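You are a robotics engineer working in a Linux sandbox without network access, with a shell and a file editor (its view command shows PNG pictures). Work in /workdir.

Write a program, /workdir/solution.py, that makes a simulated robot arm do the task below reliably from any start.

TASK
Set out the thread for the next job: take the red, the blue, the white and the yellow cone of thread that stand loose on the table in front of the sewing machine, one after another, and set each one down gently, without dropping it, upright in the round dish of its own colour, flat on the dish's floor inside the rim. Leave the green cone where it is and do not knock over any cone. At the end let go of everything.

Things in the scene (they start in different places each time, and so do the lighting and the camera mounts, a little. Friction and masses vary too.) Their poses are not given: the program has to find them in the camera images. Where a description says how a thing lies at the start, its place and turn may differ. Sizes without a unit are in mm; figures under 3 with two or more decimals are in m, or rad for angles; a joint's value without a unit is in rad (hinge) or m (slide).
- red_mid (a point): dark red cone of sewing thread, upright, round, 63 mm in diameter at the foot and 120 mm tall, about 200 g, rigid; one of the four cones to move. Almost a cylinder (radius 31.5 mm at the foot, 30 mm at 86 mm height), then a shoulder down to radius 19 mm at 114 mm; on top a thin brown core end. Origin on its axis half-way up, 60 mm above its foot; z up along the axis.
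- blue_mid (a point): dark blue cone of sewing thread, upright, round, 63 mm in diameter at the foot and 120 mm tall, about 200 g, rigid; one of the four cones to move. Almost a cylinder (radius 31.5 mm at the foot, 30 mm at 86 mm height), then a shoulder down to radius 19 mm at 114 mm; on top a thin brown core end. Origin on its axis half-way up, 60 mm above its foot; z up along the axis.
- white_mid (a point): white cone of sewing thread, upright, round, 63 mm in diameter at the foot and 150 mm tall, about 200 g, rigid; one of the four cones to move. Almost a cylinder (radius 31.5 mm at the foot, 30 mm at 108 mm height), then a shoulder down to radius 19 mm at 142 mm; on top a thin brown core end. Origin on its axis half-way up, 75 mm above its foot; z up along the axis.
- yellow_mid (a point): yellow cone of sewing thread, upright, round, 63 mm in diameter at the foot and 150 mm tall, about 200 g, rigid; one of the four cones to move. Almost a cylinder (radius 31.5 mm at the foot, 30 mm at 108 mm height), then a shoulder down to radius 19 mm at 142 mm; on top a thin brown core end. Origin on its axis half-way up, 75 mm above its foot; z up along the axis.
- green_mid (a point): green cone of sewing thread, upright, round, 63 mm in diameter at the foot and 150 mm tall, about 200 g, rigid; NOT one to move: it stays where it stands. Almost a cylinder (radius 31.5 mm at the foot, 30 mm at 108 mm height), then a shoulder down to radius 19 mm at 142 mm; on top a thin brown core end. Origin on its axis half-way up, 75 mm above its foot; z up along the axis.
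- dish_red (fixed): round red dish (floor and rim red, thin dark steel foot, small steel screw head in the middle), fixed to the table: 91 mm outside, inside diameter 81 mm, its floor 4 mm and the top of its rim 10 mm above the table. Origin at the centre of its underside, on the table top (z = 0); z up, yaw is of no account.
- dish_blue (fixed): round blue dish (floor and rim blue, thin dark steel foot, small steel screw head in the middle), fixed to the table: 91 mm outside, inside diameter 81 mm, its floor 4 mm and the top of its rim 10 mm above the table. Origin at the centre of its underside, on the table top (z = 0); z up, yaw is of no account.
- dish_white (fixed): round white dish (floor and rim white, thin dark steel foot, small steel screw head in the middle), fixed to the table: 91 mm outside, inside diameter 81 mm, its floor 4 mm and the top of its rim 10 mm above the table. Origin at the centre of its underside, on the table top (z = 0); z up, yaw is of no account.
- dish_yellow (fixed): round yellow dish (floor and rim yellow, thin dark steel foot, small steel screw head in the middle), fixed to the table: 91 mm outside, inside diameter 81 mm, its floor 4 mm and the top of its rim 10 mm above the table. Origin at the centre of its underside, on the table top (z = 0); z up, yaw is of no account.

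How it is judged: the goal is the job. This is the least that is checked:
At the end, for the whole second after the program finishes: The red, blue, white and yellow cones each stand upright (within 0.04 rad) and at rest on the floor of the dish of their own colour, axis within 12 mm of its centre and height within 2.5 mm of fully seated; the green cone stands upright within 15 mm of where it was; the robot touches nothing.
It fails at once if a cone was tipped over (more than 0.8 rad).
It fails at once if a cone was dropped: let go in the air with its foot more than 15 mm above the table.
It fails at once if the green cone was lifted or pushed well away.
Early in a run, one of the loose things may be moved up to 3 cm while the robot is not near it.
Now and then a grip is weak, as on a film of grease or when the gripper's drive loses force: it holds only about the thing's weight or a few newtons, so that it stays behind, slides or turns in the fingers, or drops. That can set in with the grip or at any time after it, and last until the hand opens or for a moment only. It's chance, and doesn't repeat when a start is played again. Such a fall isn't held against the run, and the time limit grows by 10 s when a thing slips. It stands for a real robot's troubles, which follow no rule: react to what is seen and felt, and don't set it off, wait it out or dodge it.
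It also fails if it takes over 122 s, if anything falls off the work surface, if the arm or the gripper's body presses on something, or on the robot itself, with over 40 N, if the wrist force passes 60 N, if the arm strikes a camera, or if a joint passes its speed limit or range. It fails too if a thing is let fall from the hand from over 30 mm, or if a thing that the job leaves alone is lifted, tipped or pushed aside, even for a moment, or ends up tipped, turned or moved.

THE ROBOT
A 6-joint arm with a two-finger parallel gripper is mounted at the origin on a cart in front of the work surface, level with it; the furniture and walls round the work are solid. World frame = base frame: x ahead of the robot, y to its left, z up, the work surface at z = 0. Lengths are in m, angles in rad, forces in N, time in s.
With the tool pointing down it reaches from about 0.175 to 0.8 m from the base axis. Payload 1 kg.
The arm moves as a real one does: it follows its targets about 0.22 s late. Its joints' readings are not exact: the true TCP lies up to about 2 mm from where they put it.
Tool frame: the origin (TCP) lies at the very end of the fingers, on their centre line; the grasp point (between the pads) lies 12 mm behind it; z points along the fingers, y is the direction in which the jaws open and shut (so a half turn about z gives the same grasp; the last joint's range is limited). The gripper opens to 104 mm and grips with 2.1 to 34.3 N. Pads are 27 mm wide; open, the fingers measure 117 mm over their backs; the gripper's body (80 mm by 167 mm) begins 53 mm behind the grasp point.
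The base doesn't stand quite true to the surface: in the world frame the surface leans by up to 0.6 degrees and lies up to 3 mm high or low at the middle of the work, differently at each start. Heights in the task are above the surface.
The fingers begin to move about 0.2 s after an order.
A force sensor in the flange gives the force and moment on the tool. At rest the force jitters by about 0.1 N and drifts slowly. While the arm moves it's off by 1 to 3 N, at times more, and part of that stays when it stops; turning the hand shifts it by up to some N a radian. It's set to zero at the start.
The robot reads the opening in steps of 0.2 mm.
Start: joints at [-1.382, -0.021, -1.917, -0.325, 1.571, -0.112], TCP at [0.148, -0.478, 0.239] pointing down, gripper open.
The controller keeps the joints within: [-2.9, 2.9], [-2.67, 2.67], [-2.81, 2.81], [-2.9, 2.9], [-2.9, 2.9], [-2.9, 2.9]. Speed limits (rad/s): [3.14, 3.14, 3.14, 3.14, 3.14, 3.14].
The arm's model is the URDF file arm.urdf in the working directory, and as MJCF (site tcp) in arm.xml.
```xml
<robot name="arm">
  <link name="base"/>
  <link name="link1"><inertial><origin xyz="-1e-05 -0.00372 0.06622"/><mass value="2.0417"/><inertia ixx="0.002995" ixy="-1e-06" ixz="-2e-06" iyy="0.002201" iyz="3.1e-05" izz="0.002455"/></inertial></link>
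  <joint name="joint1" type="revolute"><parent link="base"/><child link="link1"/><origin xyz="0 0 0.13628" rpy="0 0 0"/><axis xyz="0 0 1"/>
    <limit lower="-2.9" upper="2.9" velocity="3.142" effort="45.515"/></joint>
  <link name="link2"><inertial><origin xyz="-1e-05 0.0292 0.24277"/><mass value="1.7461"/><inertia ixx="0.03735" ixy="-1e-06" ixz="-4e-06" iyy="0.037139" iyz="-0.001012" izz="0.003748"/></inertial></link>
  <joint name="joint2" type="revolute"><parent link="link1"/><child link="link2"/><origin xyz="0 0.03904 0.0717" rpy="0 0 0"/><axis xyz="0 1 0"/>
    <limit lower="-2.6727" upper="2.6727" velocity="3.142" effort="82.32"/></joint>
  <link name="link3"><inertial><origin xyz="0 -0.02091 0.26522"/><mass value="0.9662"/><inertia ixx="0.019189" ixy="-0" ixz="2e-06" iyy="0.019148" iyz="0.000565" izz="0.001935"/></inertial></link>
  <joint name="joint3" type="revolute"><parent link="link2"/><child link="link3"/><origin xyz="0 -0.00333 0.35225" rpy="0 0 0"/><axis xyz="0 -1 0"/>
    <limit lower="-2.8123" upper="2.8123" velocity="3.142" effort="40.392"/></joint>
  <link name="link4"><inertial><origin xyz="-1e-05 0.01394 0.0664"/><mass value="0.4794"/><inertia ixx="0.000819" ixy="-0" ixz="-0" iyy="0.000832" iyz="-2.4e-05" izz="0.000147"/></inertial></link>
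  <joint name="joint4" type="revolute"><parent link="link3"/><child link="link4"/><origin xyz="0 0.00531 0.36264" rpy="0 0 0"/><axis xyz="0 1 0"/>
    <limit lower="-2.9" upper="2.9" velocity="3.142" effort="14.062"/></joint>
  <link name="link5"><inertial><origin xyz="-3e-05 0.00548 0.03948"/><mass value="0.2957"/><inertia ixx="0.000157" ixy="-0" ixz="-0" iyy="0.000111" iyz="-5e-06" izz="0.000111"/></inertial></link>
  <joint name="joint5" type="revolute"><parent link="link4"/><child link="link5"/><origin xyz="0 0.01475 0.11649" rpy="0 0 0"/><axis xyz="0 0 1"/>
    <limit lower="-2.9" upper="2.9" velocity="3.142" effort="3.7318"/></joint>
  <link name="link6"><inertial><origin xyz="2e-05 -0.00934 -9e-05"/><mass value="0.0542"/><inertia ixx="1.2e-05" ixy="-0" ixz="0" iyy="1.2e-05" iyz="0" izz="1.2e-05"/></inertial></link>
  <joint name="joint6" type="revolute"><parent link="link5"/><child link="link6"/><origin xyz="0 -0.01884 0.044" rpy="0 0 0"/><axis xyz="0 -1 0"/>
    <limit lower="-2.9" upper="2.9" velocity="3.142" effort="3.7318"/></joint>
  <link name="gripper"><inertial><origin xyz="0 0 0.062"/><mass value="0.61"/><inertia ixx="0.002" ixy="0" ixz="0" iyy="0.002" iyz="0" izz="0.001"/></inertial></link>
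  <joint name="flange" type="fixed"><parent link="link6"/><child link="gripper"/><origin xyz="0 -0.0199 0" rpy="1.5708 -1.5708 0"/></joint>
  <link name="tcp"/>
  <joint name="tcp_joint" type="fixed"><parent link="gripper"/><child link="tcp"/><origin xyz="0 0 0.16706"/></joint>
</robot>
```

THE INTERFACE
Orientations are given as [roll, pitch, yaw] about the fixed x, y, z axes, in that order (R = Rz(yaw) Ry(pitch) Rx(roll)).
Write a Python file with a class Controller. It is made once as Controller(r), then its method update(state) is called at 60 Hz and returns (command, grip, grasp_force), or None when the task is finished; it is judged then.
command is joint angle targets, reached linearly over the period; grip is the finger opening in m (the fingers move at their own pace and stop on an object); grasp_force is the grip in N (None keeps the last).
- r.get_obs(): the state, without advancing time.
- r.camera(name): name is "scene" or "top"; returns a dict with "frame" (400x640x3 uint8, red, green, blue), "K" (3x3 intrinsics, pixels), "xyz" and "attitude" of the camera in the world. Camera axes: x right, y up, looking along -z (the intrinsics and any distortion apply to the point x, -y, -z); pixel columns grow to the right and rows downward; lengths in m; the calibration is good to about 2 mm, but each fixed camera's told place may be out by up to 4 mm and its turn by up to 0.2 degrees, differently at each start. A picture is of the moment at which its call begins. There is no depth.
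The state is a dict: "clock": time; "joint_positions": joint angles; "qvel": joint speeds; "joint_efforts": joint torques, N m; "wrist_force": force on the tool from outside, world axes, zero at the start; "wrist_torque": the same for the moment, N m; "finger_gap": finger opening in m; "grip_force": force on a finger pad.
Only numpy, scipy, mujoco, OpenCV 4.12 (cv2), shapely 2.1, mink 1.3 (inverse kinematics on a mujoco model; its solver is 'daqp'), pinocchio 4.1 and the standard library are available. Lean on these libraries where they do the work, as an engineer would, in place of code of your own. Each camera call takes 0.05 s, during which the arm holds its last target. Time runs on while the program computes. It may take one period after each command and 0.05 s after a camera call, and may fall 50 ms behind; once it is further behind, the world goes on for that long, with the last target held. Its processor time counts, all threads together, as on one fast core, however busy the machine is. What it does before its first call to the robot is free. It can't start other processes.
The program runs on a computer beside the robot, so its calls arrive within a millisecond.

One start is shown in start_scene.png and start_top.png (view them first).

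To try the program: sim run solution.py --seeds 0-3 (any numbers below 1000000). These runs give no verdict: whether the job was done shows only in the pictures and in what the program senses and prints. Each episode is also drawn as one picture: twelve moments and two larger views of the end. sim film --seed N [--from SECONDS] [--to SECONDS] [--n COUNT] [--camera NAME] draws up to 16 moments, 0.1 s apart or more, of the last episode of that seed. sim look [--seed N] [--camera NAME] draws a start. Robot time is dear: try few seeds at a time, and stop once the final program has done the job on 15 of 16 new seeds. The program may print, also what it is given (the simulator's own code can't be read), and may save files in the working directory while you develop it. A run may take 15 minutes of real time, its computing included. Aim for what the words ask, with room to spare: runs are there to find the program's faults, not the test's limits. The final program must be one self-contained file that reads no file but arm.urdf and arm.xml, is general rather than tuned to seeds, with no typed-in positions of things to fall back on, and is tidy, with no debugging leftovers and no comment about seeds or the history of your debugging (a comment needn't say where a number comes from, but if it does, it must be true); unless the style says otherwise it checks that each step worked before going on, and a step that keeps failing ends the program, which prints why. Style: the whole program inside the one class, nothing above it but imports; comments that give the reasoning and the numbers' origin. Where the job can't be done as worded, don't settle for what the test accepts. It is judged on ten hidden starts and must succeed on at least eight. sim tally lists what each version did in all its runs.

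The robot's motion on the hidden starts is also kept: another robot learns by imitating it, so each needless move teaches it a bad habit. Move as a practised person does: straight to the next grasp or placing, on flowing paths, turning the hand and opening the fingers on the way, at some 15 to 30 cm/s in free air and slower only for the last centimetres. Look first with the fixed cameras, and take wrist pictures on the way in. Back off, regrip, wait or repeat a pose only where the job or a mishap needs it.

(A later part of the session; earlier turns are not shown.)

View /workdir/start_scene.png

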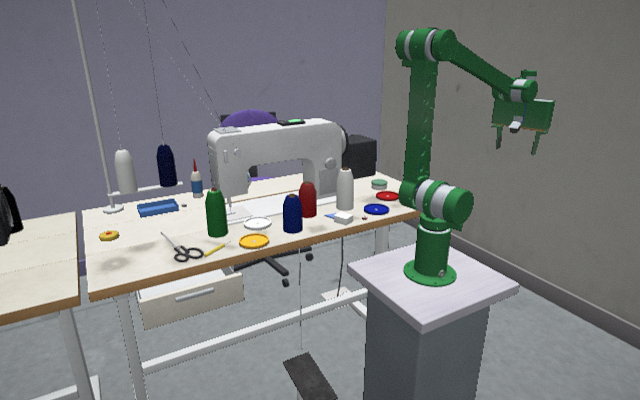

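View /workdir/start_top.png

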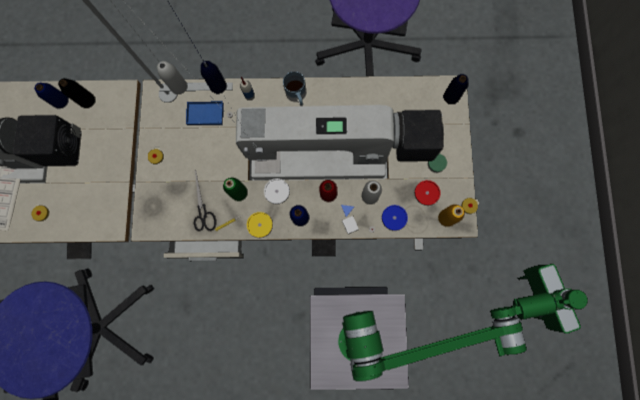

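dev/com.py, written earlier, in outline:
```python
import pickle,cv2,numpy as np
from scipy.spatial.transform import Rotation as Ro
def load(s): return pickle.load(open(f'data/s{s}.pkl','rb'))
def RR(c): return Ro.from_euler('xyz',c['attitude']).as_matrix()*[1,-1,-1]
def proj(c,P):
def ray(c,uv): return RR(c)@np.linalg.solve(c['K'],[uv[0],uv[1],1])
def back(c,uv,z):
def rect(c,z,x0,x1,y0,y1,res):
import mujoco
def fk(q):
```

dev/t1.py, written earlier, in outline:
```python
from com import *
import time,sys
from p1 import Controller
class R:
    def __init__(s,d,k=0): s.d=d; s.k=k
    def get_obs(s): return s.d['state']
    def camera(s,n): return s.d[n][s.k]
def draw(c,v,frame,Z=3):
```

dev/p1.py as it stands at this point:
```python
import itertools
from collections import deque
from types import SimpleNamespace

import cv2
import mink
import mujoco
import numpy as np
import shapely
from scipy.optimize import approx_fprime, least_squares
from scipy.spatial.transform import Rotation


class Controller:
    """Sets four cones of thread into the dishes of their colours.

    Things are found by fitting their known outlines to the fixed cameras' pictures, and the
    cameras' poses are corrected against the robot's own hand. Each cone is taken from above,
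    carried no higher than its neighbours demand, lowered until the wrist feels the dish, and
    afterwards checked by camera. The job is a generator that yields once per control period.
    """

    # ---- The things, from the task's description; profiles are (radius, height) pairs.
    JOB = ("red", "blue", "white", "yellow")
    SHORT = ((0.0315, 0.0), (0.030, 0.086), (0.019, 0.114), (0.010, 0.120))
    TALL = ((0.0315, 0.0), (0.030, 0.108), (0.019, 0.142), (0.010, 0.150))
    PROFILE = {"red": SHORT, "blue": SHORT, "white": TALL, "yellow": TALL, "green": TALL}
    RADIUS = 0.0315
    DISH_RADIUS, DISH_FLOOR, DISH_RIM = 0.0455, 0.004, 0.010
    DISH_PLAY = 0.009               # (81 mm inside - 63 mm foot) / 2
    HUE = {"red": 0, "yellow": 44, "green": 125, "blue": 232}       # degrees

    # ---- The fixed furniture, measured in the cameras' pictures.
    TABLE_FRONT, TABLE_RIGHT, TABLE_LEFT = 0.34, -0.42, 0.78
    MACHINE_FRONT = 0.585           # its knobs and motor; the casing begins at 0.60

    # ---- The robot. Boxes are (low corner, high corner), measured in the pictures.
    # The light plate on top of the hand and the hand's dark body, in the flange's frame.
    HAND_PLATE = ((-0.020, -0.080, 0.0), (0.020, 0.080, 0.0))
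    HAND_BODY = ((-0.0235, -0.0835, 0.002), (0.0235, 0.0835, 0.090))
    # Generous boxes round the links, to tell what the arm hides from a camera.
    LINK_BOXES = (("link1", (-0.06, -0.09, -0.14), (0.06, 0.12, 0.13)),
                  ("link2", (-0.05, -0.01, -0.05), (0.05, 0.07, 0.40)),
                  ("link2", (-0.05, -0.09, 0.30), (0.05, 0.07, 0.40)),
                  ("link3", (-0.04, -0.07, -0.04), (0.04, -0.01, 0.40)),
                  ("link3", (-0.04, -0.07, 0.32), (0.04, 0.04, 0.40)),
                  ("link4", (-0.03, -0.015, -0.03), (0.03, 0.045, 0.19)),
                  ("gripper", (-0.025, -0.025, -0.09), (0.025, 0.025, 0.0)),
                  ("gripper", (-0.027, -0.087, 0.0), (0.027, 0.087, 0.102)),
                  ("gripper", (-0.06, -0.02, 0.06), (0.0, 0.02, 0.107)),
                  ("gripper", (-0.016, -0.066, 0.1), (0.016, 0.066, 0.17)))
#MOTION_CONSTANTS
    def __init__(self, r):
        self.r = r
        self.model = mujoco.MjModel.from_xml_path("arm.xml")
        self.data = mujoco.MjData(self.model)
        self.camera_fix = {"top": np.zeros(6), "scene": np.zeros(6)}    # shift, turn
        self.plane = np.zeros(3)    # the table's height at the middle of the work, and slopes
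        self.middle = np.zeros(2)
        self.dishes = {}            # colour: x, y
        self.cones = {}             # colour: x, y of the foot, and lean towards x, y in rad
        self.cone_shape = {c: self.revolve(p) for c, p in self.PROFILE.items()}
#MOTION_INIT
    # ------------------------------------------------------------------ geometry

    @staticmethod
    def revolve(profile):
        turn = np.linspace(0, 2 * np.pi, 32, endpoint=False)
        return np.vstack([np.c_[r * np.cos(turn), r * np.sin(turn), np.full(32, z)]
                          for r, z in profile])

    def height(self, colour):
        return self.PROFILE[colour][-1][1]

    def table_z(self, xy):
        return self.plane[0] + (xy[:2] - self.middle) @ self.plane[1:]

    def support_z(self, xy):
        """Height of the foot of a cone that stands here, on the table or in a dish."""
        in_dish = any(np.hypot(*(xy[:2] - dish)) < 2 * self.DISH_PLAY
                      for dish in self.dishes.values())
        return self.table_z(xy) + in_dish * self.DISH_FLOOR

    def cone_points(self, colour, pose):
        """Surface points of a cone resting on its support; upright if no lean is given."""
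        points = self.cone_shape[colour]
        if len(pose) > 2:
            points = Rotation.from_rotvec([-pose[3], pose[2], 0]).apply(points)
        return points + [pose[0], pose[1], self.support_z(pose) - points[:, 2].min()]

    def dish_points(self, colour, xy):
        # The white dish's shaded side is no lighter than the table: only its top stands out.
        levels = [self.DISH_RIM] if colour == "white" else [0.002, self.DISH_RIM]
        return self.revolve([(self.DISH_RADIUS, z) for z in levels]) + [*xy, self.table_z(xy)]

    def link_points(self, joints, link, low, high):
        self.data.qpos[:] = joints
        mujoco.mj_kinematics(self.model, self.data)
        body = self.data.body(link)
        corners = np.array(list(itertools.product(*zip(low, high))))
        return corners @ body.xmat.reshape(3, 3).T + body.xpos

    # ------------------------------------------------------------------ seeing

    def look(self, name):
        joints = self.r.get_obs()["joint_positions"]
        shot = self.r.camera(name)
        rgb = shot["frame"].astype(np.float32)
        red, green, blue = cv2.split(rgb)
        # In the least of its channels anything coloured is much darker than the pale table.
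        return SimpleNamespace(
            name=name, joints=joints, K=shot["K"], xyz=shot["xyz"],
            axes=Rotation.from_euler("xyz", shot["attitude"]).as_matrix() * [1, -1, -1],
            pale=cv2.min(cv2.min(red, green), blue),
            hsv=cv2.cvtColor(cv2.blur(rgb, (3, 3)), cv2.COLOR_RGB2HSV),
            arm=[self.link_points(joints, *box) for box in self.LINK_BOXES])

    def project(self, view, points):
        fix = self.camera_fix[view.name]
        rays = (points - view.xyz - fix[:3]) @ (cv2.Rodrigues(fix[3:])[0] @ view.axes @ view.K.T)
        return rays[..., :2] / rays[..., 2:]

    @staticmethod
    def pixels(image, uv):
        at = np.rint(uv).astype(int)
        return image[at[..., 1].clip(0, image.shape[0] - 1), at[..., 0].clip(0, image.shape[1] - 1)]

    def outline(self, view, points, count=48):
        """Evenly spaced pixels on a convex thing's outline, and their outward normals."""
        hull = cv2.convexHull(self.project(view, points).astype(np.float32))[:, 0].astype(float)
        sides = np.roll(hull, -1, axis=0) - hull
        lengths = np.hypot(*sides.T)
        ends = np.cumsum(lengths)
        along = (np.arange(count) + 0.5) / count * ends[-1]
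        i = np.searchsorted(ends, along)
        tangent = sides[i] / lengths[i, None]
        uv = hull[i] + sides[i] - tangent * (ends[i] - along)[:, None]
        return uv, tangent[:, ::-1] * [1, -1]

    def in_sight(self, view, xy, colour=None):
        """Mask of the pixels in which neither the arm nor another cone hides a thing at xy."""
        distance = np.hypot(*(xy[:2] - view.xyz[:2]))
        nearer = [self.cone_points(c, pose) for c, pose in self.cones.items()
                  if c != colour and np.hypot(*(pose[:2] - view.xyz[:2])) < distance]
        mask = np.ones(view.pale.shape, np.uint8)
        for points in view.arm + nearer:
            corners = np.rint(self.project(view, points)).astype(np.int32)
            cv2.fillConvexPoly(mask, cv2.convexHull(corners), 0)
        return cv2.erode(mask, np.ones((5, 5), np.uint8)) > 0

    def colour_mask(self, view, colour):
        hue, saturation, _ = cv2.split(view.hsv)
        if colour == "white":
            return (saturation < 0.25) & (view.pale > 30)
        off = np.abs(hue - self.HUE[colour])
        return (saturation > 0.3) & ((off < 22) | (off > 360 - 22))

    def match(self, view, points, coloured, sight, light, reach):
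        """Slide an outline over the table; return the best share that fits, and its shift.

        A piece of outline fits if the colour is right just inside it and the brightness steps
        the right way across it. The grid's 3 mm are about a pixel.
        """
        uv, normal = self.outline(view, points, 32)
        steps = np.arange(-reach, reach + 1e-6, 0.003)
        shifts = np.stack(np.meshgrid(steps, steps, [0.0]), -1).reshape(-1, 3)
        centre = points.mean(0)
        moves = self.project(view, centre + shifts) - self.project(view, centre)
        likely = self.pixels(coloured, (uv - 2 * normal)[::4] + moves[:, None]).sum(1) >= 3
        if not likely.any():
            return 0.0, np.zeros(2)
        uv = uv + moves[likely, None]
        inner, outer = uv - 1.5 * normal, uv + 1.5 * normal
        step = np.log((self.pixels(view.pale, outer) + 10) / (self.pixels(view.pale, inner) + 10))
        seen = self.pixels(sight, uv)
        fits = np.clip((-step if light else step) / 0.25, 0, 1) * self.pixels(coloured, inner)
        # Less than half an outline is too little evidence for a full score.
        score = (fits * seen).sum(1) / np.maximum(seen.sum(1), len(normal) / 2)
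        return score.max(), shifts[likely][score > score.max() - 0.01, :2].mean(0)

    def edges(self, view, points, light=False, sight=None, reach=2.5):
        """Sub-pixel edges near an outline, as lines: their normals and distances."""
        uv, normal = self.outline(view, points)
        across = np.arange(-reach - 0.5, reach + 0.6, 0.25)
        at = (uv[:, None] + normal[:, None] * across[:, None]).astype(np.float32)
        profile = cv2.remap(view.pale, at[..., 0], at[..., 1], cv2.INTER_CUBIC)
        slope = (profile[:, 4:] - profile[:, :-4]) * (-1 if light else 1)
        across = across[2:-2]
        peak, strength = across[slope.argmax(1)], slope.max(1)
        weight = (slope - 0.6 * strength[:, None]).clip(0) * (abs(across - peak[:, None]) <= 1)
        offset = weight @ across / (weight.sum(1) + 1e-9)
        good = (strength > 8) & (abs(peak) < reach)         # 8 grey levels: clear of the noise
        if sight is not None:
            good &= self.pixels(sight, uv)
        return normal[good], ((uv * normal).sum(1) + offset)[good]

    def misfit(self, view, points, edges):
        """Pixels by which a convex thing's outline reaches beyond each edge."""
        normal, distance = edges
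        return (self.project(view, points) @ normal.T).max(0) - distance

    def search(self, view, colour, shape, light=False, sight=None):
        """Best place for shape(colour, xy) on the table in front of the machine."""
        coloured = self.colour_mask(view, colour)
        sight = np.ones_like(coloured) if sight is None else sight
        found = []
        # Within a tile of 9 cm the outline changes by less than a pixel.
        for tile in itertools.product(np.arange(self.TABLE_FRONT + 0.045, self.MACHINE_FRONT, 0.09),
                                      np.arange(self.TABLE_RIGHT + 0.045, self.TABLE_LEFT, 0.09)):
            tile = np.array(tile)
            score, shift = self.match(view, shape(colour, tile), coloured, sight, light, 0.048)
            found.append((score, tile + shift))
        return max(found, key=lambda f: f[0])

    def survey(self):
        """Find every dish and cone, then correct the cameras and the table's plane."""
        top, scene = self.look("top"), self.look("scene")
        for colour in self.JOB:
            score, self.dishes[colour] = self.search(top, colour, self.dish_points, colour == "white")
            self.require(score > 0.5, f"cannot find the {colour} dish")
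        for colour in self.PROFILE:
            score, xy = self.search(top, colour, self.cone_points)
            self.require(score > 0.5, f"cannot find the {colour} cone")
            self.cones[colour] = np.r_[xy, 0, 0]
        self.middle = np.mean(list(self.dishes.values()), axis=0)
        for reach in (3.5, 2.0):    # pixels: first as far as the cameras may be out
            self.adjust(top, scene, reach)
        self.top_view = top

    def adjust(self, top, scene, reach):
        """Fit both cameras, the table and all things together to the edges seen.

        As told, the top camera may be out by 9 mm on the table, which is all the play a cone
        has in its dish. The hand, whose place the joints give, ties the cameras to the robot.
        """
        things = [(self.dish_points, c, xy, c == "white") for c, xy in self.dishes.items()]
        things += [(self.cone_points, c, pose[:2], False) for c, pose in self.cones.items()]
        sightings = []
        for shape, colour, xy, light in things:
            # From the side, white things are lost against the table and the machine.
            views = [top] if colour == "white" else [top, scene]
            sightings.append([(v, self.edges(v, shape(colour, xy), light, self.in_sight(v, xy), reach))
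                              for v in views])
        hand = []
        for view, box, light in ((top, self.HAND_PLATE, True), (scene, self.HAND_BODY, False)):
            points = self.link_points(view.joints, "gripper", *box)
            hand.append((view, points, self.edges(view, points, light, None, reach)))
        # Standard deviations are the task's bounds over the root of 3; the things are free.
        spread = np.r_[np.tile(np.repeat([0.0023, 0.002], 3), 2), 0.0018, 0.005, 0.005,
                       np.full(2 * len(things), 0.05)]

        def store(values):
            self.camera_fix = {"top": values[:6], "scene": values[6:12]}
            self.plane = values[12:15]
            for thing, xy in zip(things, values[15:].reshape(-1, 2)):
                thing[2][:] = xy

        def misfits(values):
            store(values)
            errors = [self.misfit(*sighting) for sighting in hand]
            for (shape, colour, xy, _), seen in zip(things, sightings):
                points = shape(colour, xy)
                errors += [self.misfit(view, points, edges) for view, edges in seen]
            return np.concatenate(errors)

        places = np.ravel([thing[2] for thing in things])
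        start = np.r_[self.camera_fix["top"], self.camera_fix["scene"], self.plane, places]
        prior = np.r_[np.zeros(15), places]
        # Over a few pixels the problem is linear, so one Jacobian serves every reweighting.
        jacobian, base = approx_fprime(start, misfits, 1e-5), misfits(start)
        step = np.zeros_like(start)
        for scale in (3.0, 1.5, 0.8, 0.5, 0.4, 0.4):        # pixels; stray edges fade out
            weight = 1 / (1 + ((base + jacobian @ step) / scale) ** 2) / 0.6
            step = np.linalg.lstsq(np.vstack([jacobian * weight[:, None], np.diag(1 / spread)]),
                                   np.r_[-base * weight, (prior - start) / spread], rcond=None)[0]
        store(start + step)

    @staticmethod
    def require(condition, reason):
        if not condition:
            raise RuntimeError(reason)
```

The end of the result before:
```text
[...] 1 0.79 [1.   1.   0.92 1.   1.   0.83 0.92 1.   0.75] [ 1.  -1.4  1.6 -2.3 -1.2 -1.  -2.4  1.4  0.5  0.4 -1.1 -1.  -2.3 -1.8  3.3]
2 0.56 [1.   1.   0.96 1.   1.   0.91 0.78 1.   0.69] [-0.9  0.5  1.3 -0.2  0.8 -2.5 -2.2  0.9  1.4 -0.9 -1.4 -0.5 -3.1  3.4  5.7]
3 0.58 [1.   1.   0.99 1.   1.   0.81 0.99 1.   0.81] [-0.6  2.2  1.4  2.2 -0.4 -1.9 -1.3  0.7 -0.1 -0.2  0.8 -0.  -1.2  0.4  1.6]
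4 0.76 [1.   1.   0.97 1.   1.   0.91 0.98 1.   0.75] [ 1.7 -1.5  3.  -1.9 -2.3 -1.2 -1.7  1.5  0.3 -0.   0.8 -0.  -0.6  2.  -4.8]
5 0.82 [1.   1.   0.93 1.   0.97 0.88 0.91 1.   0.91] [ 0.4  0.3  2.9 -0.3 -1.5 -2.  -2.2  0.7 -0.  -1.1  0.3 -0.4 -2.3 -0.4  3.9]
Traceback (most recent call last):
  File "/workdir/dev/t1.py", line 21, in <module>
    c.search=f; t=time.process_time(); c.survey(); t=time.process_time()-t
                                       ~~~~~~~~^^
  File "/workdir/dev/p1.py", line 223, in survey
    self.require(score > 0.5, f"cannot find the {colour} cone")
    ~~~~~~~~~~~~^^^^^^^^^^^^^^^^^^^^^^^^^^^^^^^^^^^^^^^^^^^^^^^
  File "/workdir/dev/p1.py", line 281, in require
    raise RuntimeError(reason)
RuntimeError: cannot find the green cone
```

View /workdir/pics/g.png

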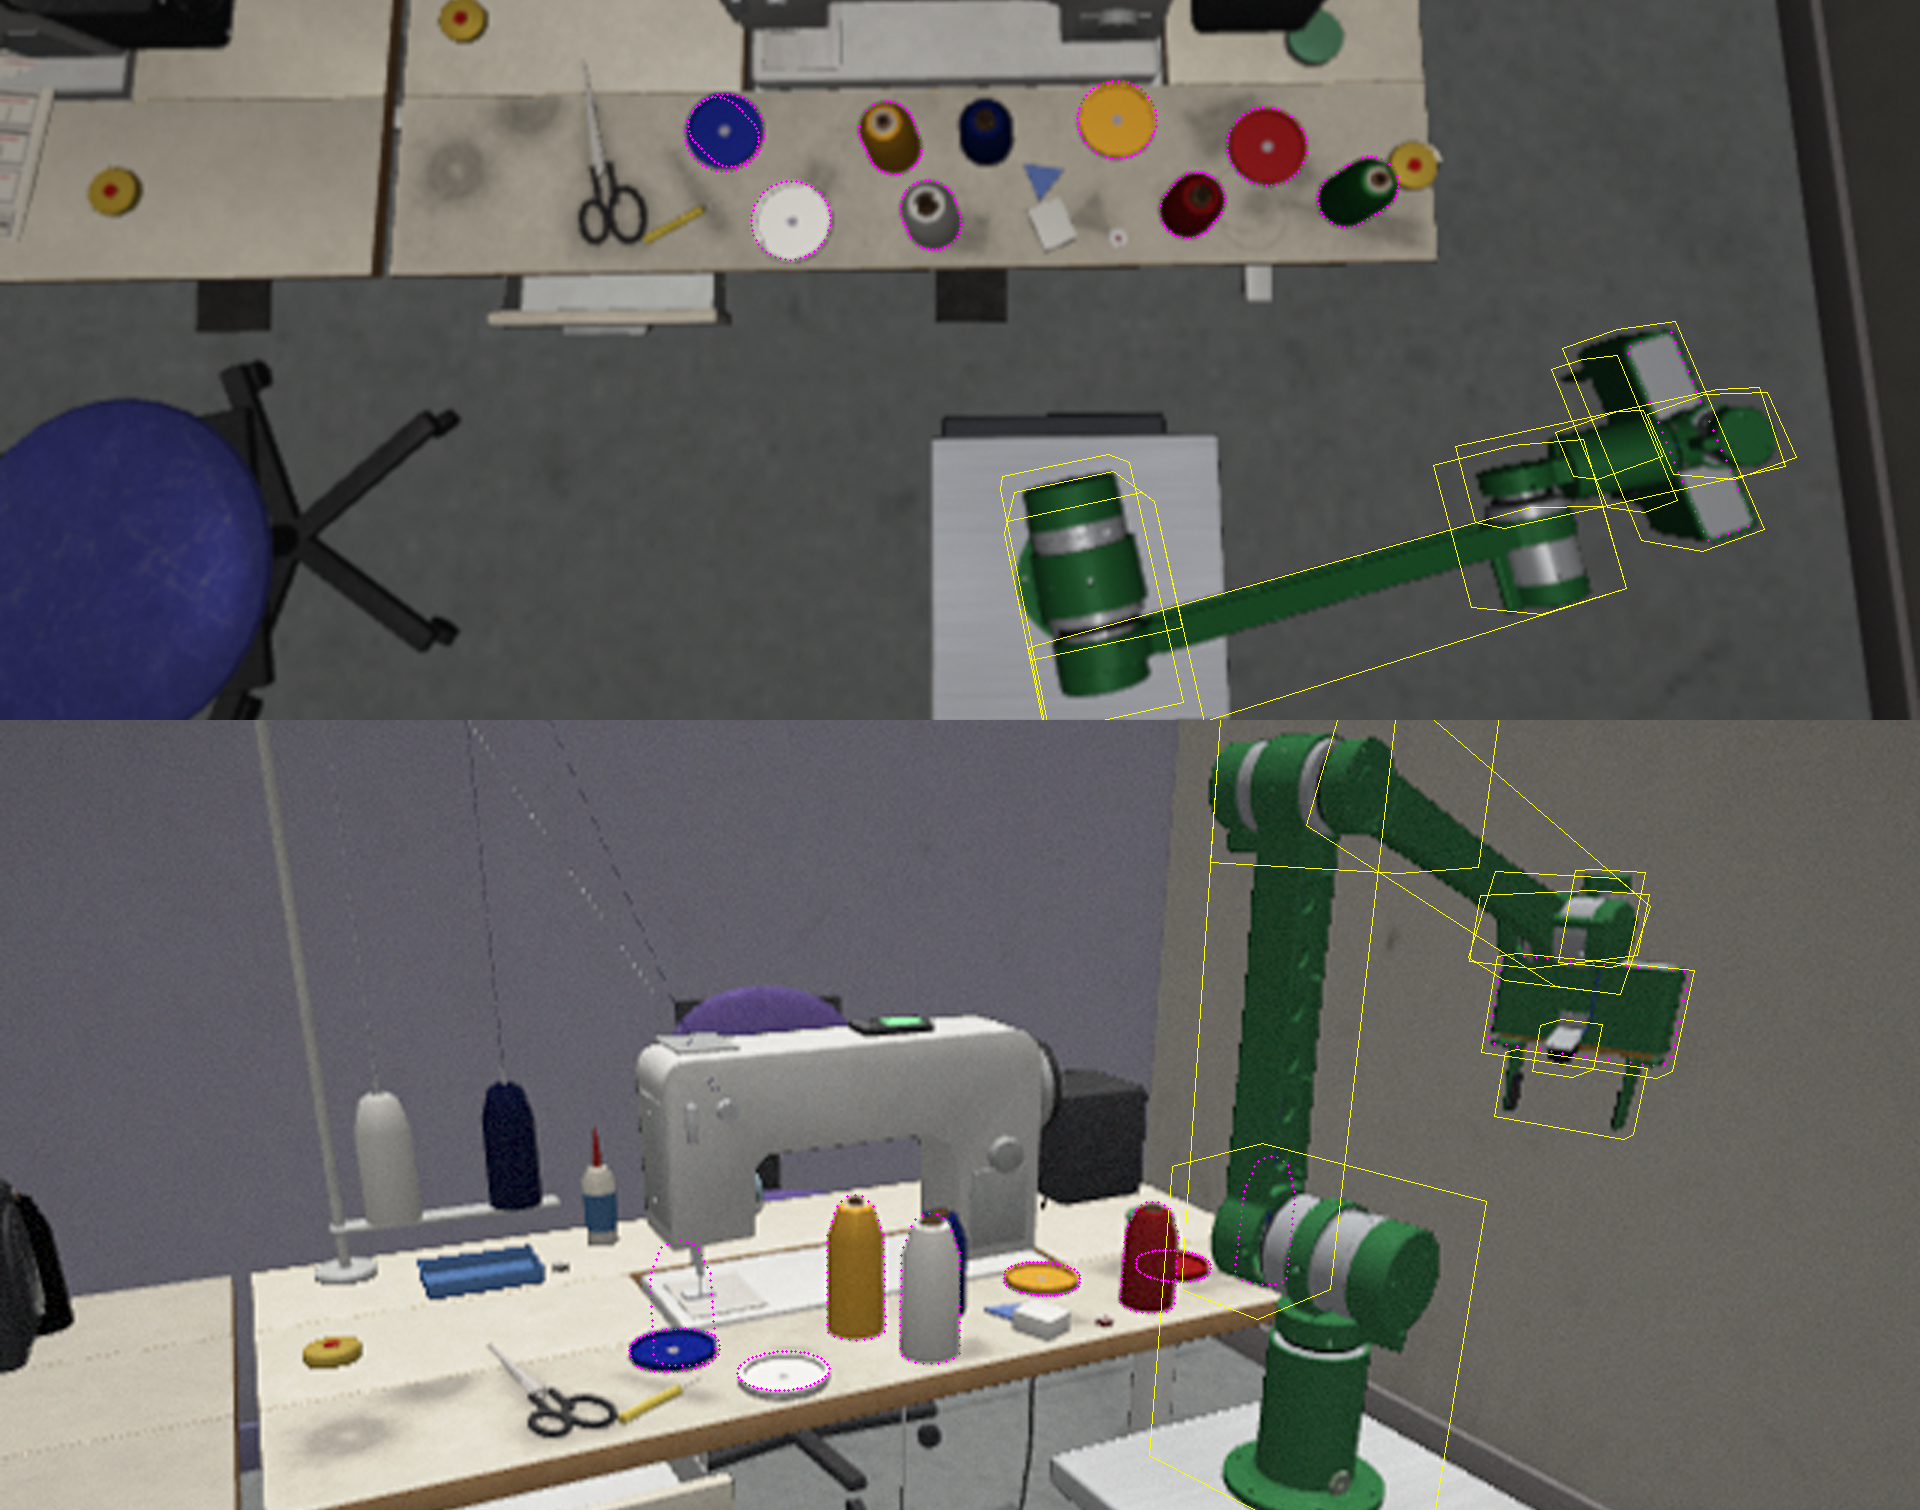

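```bash
cd /workdir; cat > dev/d.py <<'E'
from com import *
ims=[]
for s in (2,6,10):
    f=load(s)['top'][0]['frame'][165:245,190:490].astype(np.float32)
    h=cv2.cvtColor(cv2.blur(f,(3,3)),cv2.COLOR_RGB2HSV); h[...,1]=np.clip(h[...,1]*2,0,1); h[...,2]=255
    ims.append(np.hstack([255*(f/255)**.6,cv2.cvtColor(h,cv2.COLOR_HSV2RGB)]))
cv2.imwrite('pics/g.png',cv2.resize(np.vstack(ims)[...,::-1],None,fx=3.2,fy=3.2,interpolation=0))
f=load(6)['top'][0]['frame']; print(f[196,406:432].T); print(f[195,287:312].T);print(f[220,300:325].T)
E
python dev/d.py 2>&1 | grep -v WARN
```

View /workdir/pics/g.png

```text
[[ 94  87  55  25  24  24  24  24  25  25  23  24  25  25  25  24  25  24  24  23  24  31  63 102 118 119]
 [ 91  86  58  32  30  31  31  31  32  32  32  32  32  33  34  32  33  33  33  32  32  38  66 101 115 117]
 [ 85  79  51  24  22  23  23  23  22  23  22  24  23  23  23  22  23  23  23  22  23  29  57  92 106 108]]
[[124 127 119  83  30  22  24  24  24  24  24  25  24  23  25  23  24  25  24  22  26  69 122 124 121]
 [123 125 118  82  31  23  25  24  25  25  25  25  24  24  26  24  24  26  24  23  26  68 119 122 119]
 [113 115 109  80  38  33  35  35  35  35  35  35  34  34  35  33  33  33  32  30  32  65 110 112 110]]
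[[123 121 121 116  92  59  57  59  61  62  62  62  62  62  59  58  56  55  54  52  52  71 101 106 108]
 [120 119 119 114  91  59  57  60  61  62  62  62  62  61  59  58  57  55  54  52  52  69  99 104 105]
 [112 110 110 105  84  56  56  57  59  60  60  60  60  59  57  57  55  53  52  51  50  65  92  96  98]]
```

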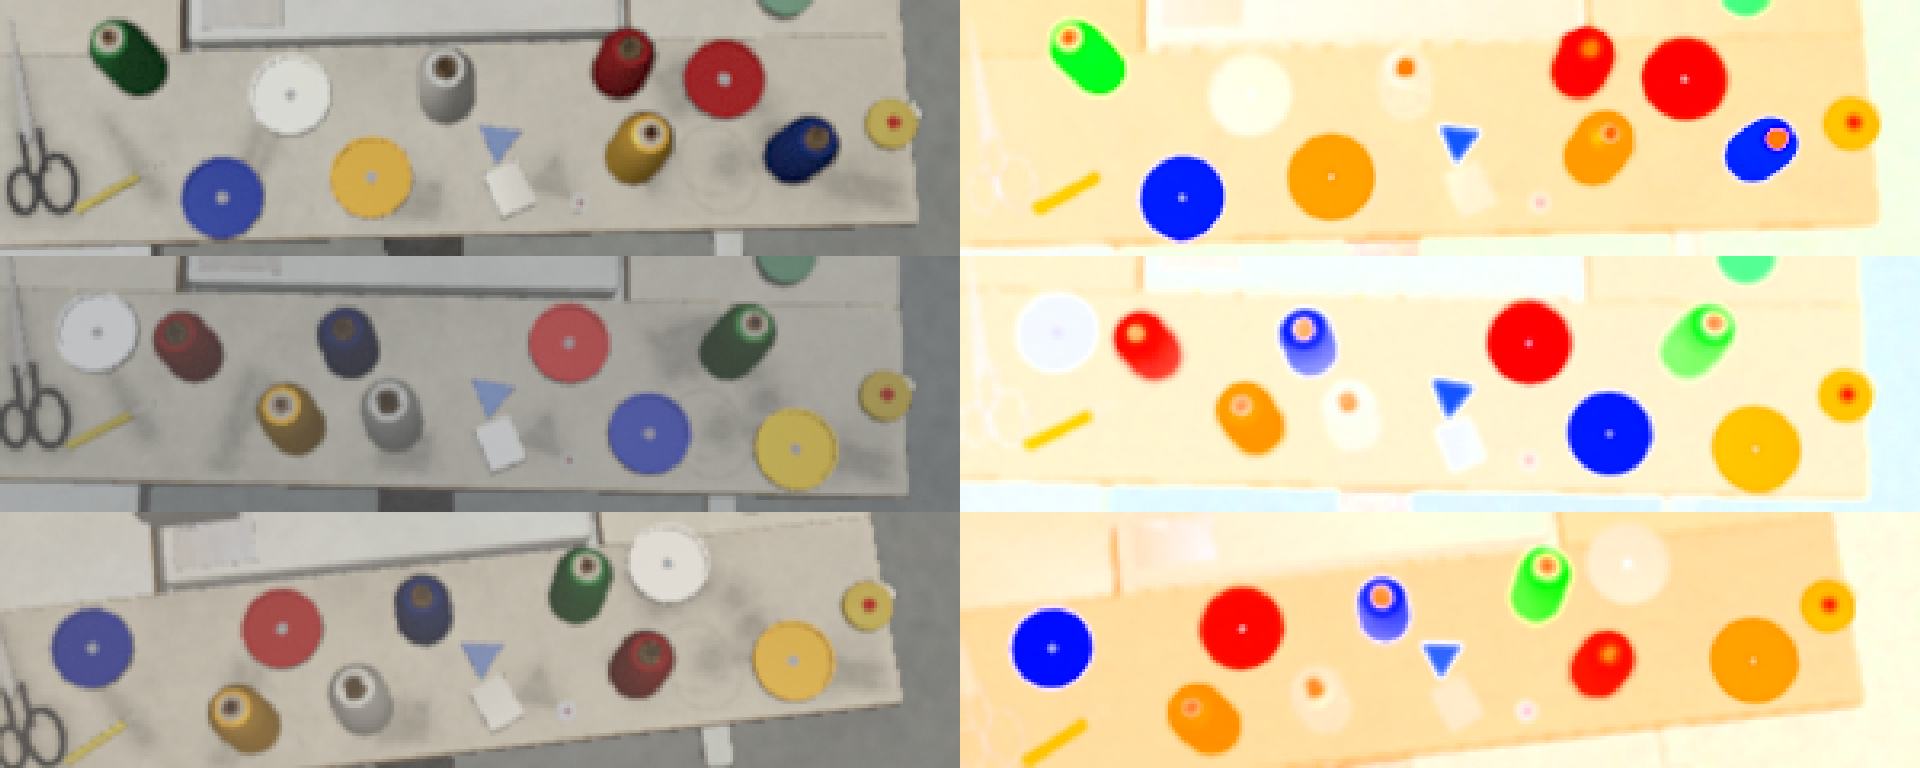

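```bash
cd /workdir; cat > dev/ed.py <<'E'
def edit(f,*pairs):
    t=open(f).read()
    for a,b in zip(pairs[::2],pairs[1::2]):
        assert t.count(a)==1,(t.count(a),a); t=t.replace(a,b)
    open(f,'w').write(t)
E
cat > dev/e1.py <<'E'
from ed import edit
t=open('dev/p1.py').read()
def between(a,b): return t[t.index(a):t.index(b)]
edit('dev/p1.py',
between('    LINK_BOXES','                  ("link4"'),
'''    LINK_BOXES = (("link1", (-0.05, -0.05, -0.14), (0.05, 0.11, 0.12)),
                  ("link2", (-0.04, 0.03, -0.05), (0.04, 0.08, 0.40)),
                  ("link2", (-0.04, -0.06, 0.0), (0.04, 0.06, 0.40)),
                  ("link3", (-0.03, -0.035, -0.04), (0.03, -0.01, 0.40)),
                  ("link3", (-0.032, -0.06, 0.33), (0.032, 0.03, 0.395)),
''',
between('        red, green, blue = cv2','    def project'),
'''        rgb -= np.percentile(rgb[::4, ::4], 0.1)        # a raised black level washes out colour
        rgb = np.maximum(rgb, 0, dtype=np.float32)
        red, green, blue = cv2.split(rgb)
        least = cv2.min(cv2.min(red, green), blue)
        # For each kind of thing, a picture in which it is darker than what surrounds it.
        tones = {"shaded": (red + green + blue) / 3, "coloured": least, "light": -least}
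        return SimpleNamespace(
            name=name, joints=joints, K=shot["K"], xyz=shot["xyz"],
            axes=Rotation.from_euler("xyz", shot["attitude"]).as_matrix() * [1, -1, -1],
            tones=tones, hsv=cv2.split(cv2.cvtColor(rgb, cv2.COLOR_RGB2HSV)),
            arm=[self.link_points(joints, *box) for box in self.LINK_BOXES])

''',
'np.ones(view.pale.shape, np.uint8)','np.ones(view.hsv[0].shape, np.uint8)',
between('    def colour_mask','        """Slide'),
'''    def colour_mask(self, view, colour):
        """Pixels of this colour, leaving out the bare dish once that has been found."""
        hue, saturation, value = view.hsv
        if colour == "white":
            mask = (saturation < 0.35) & (value > 20)       # the beige table reaches about 0.3
        else:
            off = np.abs(hue - self.HUE[colour])
            mask = (saturation > 0.4) & ((off < 22) | (off > 360 - 22))
        if colour in self.dishes:
            corners = self.project(view, self.dish_points(colour, self.dishes[colour]))
            dish = cv2.fillConvexPoly(np.zeros(mask.shape, np.uint8),
                                      cv2.convexHull(np.rint(corners).astype(np.int32)), 1)
            change = cv2.absdiff(view.tones["shaded"], self.first_view[view.name].tones["shaded"])
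            mask &= (dish == 0) | (change > 8)
        return mask

    def match(self, view, points, tone, coloured, sight, reach):
''',
between('        step = np.log','        # Less than'),
'''        step = self.pixels(view.tones[tone], outer) - self.pixels(view.tones[tone], inner)
        seen = self.pixels(sight, uv)
        fits = np.clip(step / 20, 0, 1) * self.pixels(coloured, inner)
''',
'light=False, sight=None, reach=2.5','tone, sight, reach',
'cv2.remap(view.pale,','cv2.remap(view.tones[tone],',
'(profile[:, 4:] - profile[:, :-4]) * (-1 if light else 1)','profile[:, 4:] - profile[:, :-4]',
'shape, light=False, sight=None):','shape, tone):',
'np.ones_like(coloured) if sight is None else sight','self.in_sight(view, view.xyz)',
'coloured, sight, light, 0.048','tone, coloured, sight, 0.048',
'''        for colour in self.JOB:
            score, self.dishes[colour] = self.search(top, colour, self.dish_points, colour == "white")
''','''        self.first_view = {"top": top, "scene": scene}
        for colour, tone in self.DISH_TONE.items():
            score, self.dishes[colour] = self.search(top, colour, self.dish_points, tone)
''',
'colour, self.cone_points)','colour, self.cone_points, "shaded")',
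'        self.top_view = top\n','',
'c == "white") for c, xy','self.DISH_TONE[c]) for c, xy','pose[:2], False)','pose[:2], "shaded")',
'xy, light in things','xy, tone in things','xy), light, self','xy), tone, self',
'box, light in ((top, self.HAND_PLATE, True), (scene, self.HAND_BODY, False)):','box, tone in ((top, self.HAND_PLATE, "light"), (scene, self.HAND_BODY, "coloured")):',
'points, light, None','points, tone, None',
'# degrees\n','# degrees\n    DISH_TONE = {"red": "coloured", "blue": "coloured", "white": "light", "yellow": "coloured"}\n',
'        self.dishes = {} ','        self.first_view = {}\n        self.dishes = {} ',
)
E
python dev/e1.py; sed -i "s/v.pale/v.tones['coloured']/" dev/t1.py; OMP_NUM_THREADS=1 python dev/t1.py
```

View /workdir/pics/g.png

```text
0 0.99 [1.   1.   1.   1.   1.   0.94 1.   1.   0.88] [-0.6  0.4  0.7 -0.2  0.1 -2.3 -0.5  3.3  0.7 -0.3 -0.7  2.6 -1.7 -0.   5.3]
1 0.85 [1.   0.97 0.99 1.   1.   0.81 0.99 1.   0.97] [ 0.8 -1.6  1.7 -2.2 -1.8 -1.5 -3.2  2.1  1.  -0.1 -1.  -1.  -2.1 -1.6  2.5]
2 1.04 [1.   1.   1.   1.   1.   0.94 0.84 1.   0.75] [-1.   0.6  1.1 -0.3  0.8 -2.5 -2.   0.8  1.4 -1.4 -1.4 -0.4 -2.7  3.3  6.2]
3 0.88 [1.   0.97 1.   1.   1.   0.91 1.   0.97 0.84] [-0.4  2.2  1.7  2.2 -0.4 -2.  -1.9  1.3  0.1  0.2  0.6 -0.1 -1.6 -0.2  0. ]
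4 0.93 [1.   1.   1.   1.   1.   1.   1.   0.84 0.88] [ 1.6 -1.5  2.7 -2.  -2.5 -1.3 -1.8  1.5  0.8 -0.4  0.9 -0.   0.2  2.3 -5.9]
5 0.68 [1.   1.   0.99 1.   0.94 0.94 0.96 0.97 0.87] [ 0.1  0.3  2.2 -0.5 -1.5 -1.3 -2.2  1.1  0.2 -0.8  0.1 -1.  -2.  -0.5  4.2]
Traceback (most recent call last):
  File "/workdir/dev/t1.py", line 21, in <module>
    c.search=f; t=time.process_time(); c.survey(); t=time.process_time()-t
                                       ~~~~~~~~^^
  File "/workdir/dev/p1.py", line 238, in survey
    self.require(score > 0.5, f"cannot find the {colour} cone")
    ~~~~~~~~~~~~^^^^^^^^^^^^^^^^^^^^^^^^^^^^^^^^^^^^^^^^^^^^^^^
  File "/workdir/dev/p1.py", line 295, in require
    raise RuntimeError(reason)
RuntimeError: cannot find the blue cone
```

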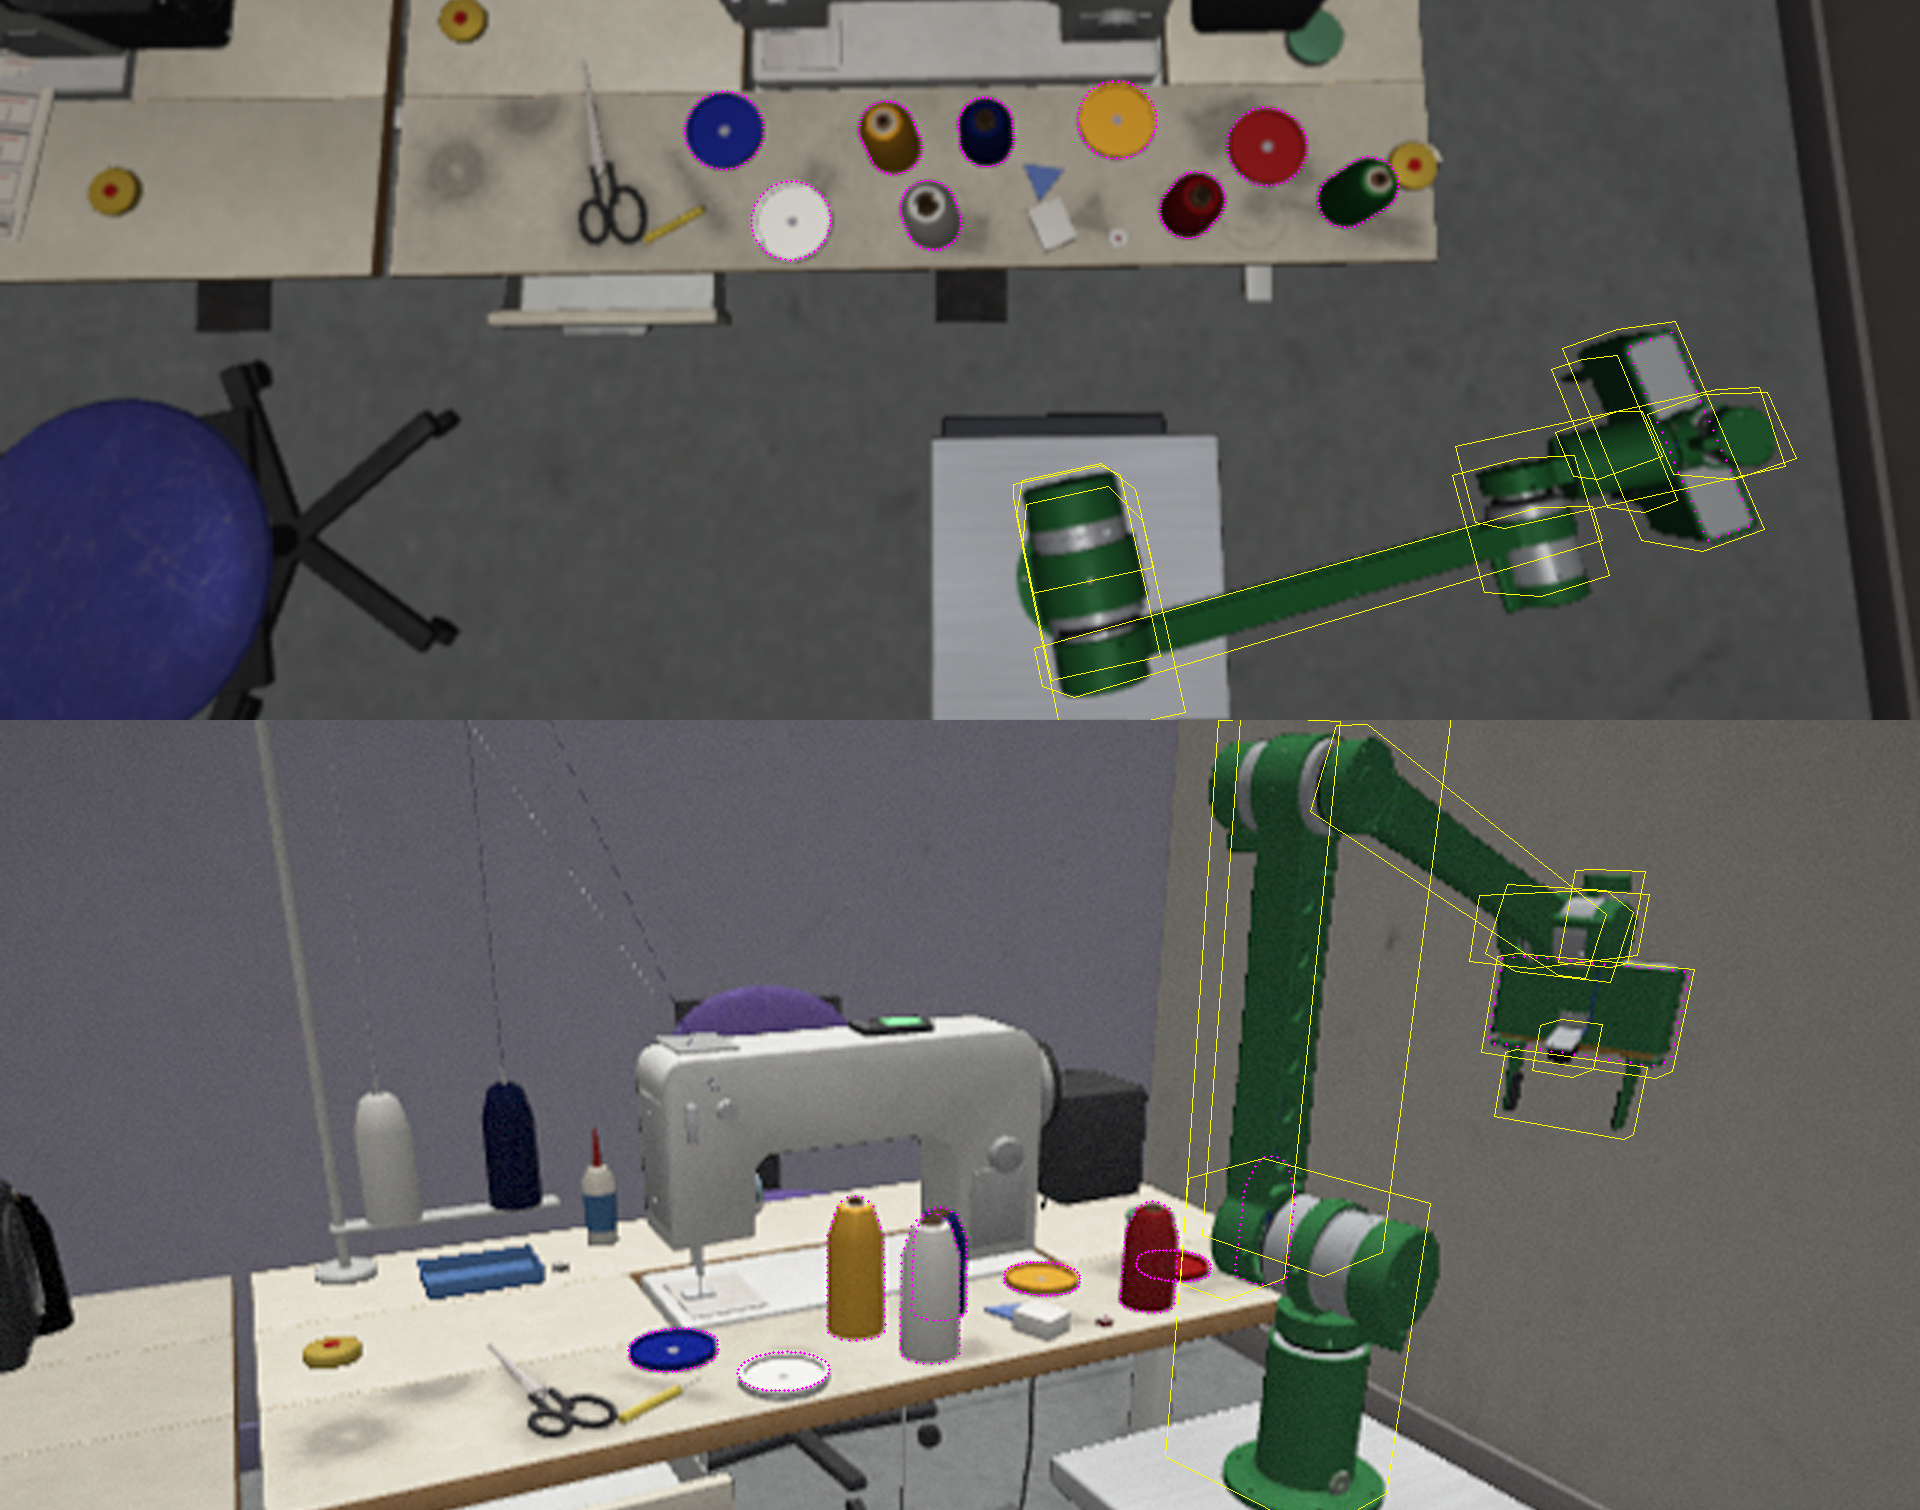

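```bash
cd /workdir; cat > dev/e2.py <<'E'
from ed import edit
from com import *
print([np.percentile(load(s)['top'][0]['frame'][::4,::4],.1) for s in range(12)])
edit('dev/p1.py',
'''        rgb -= np.percentile(rgb[::4, ::4], 0.1)        # a raised black level washes out colour
        rgb = np.maximum(rgb, 0, dtype=np.float32)
''','',
'''    HUE = {"red": 0, "yellow": 44, "green": 125, "blue": 232}       # degrees
''','''    # Hue in degrees and least saturation: the nearer the hue to the table's beige, the more.
    HUE = {"red": (0, 0.28), "yellow": (44, 0.38), "green": (125, 0.12), "blue": (232, 0.12)}
''',
'''            off = np.abs(hue - self.HUE[colour])
            mask = (saturation > 0.4) &''','''            off = np.abs(hue - self.HUE[colour][0])
            mask = (saturation > self.HUE[colour][1]) &''',
'(-0.032, -0.06, 0.33)','(-0.032, -0.07, 0.33)','(0.05, 0.11, 0.12)','(0.05, 0.115, 0.12)')
E
python dev/e2.py; OMP_NUM_THREADS=1 python dev/t1.py
cat > dev/d.py <<'E'
from t1 import *
# straightness of the long table edges, and raw hand offsets
for s in range(12):
    d=load(s); c=Controller(R(d)); v=c.look('top'); out=[]
    for x,sg in((.34,1),(.94,-1)):
        ys=np.linspace(-.4,1.15,300); xs=np.arange(-.02,.02,.0005); P=np.stack(np.broadcast_arrays(x+xs[None],ys[:,None],0),-1)
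        uv=c.project(v,P).astype(np.float32); pr=cv2.remap(v.tones['shaded'],uv[...,0],uv[...,1],cv2.INTER_CUBIC)
        e=xs[(sg*np.gradient(pr,axis=1)).argmax(1)]; w=np.ones(300)
        for _ in range(20): k=np.polyfit(ys,e,2,w=w); w=1/(1+((np.polyval(k,ys)-e)/.0015)**2)
        out+=[k[0]*1e3,np.polyval(np.polyder(k),.08)*1e3,np.polyval(k,.08)*1e3]
    for n,b,t in(('top',c.HAND_PLATE,'light'),('scene',c.HAND_BODY,'coloured')):
        v=c.look(n); p=c.link_points(v.joints,'gripper',*b); e=c.edges(v,p,t,None,3.5); m=c.misfit(v,p,e); w=np.ones(len(m)); A=np.c_[e[0],w]
        for _ in range(10): k=np.linalg.lstsq(A*w[:,None],m*w,rcond=None)[0]; w=1/(1+((A@k-m)/.5)**2)
        out+=list(k)
    print(np.round(out,1))
E
python dev/d.py
```

```text
[np.float64(1.0), np.float64(0.0), np.float64(0.0), np.float64(1.0), np.float64(0.0), np.float64(0.0), np.float64(2.0), np.float64(0.0), np.float64(0.0), np.float64(0.0), np.float64(6.0), np.float64(0.0)]
0 2.11 [1.   1.   1.   1.   1.   1.   1.   1.   0.94] [-0.6  0.4  0.8 -0.2  0.2 -2.2 -0.4  3.3  0.7 -0.2 -0.7  2.6 -1.6 -0.2  5.3]
1 1.05 [1.   1.   0.99 1.   1.   0.97 0.99 1.   0.97] [ 0.9 -1.6  1.8 -2.2 -1.6 -1.3 -3.2  2.1  1.  -0.1 -0.9 -0.9 -2.1 -1.6  2.5]
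2 0.63 [1.   1.   1.   1.   1.   1.   0.84 1.   0.88] [-1.   0.6  1.1 -0.3  0.8 -2.5 -1.9  0.7  1.4 -1.2 -1.4 -0.4 -2.8  3.5  6.1]
3 0.69 [1.   1.   1.   1.   1.   1.   1.   1.   0.91] [-0.5  2.2  1.6  2.2 -0.4 -2.  -1.9  1.3  0.2  0.2  0.7 -0.1 -1.5 -0.1  0. ]
4 0.75 [1.   1.   1.   1.   1.   1.   1.   0.84 1.  ] [ 1.6 -1.5  2.8 -2.  -2.4 -1.2 -1.8  1.5  0.7 -0.3  0.9 -0.   0.1  2.3 -5.7]
5 0.73 [1.   1.   0.99 1.   1.   1.   0.96 0.97 0.99] [ 0.2  0.3  2.3 -0.5 -1.4 -1.3 -2.1  1.1  0.2 -0.8  0.2 -0.9 -2.  -0.5  4.3]
6 0.77 [1.   1.   0.97 1.   1.   1.   0.99 0.97 0.97] [-1.1  1.3  2.4  0.5 -1.1 -2.3 -2.7  0.3 -2.2  0.4  2.  -1.7 -0.7 -1.3  5.3]
7 0.70 [1.   1.   0.99 1.   1.   1.   0.96 1.   0.93] [ 0.2  0.8  1.2  0.2 -0.9 -2.9 -1.6  2.7  1.1 -2.9  0.7  2.2 -0.1  2.5  6. ]
8 0.63 [1.   1.   1.   1.   1.   0.94 0.92 1.   1.  ] [ 0.2  1.4 -0.1  1.4 -1.  -2.8 -2.2  2.8  0.   0.5  0.4  1.7  0.1 -0.5 -1.4]
9 0.72 [1.   1.   1.   1.   1.   1.   0.9  0.9  0.94] [-1.8  0.1  1.1  0.4  0.4 -1.8 -1.6  1.8  1.1 -0.1 -1.3 -0.4 -1.9 -0.2 -2.2]
10 0.68 [1.   1.   0.98 1.   1.   1.   1.   1.   0.88] [-0.3 -0.2  1.6 -1.1 -0.8 -1.7 -1.7  1.7 -1.1  0.8  0.5  0.  -1.2 -1.7  2.4]
11 0.63 [1.   1.   0.97 1.   1.   1.   0.94 1.   0.97] [ 1.7  0.7  1.6  0.7 -2.  -0.3 -1.   1.5  1.4  0.3 -1.4 -0.1 -2.8 -0.6 -2.3]
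[-0.   0.4  1.5 -0.1 -0.8 -1.9 -1.8  1.7  0.4 -0.3 -0.   0.2 -1.4  0.1  1.7] [1.  1.1 0.7 1.2 0.9 0.7 0.7 0.8 1.  1.  1.  1.3 1.  1.6 3.8]
[[-1.1 -1.4  1.4 -2.8  2.8  0.2]
 [-8.7 -2.6 -1.5 -0.4 -1.1 -1.7]
 [ 2.7  4.6  1.2  0.9  1.5  1.5]
 [ 1.7  2.4 -2.6  2.2 -1.7  1.5]
 [-3.3 -3.3 -0.7 -2.1  2.5 -1.6]
 [ 3.1  2.5  2.  -1.1  2.5 -0.6]
 [-0.7  4.2 -0.1  3.8 -2.4  0.8]
 [-3.3 -2.4 -2.1 -1.3 -1.9  0.1]
 [ 1.  -2.5  0.7 -1.  -0.4 -0.7]
 [ 1.7  0.5  2.8  1.2  0.9  0.3]
 [-0.9  0.2 -0.7 -0.4  1.2  0.8]
 [ 7.7 -2.2 -0.4  1.1 -3.9 -0.7]] [3.9133 2.6904 1.5851 1.8175 2.1124 1.0405]
[-0.9  3.3  4.3  0.2  4.5  3.5 -0.   0.8  0.3 -2.  -1.3  1. ]
[-1.1  1.1 -1.9  3.   0.5 -8.   2.1 -0.8  0.2  0.8 -1.4  1.2]
[-0.6  2.   4.2 -1.2  5.9  3.8  0.2  1.3  0.2  0.4 -1.   1. ]
[ 0.4 -1.2 -0.1  2.  -1.3 -1.1 -1.9  0.7  0.2  0.5  1.2  1. ]
[-1.4  3.9 -2.   2.   3.2 -6.9  1.9 -1.8  0.2 -0.2  0.5  1.1]
[-0.6  3.8  0.6  1.   8.1 -2.9  0.6 -0.3  0.2  1.3  1.   1.1]
[-0.5 -2.6  1.   0.7 -1.4 -2.4 -0.3  0.6  0.2  1.9  0.7  1.1]
[-0.5 -1.8 -0.3  2.2 -0.3 -0.8 -0.3  0.2  0.2 -1.1 -0.5  0.9]
[-1.1  0.3 -0.1  2.6 -1.5 -3.5 -1.5  0.2  0.1 -1.3  1.4  1. ]
[-0.8  1.3  5.   3.6 -2.   1.4 -0.1  1.5  0.2 -0.1 -0.8  0.9]
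[-1.   2.5  1.2  1.6  5.  -2.6  1.   0.1  0.2 -0.4 -0.   1. ]
[-0.7 -0.4 -5.7 -0.8 -0.8 -9.2 -0.7 -1.9  0.3 -0.4 -0.2  0.8]
```

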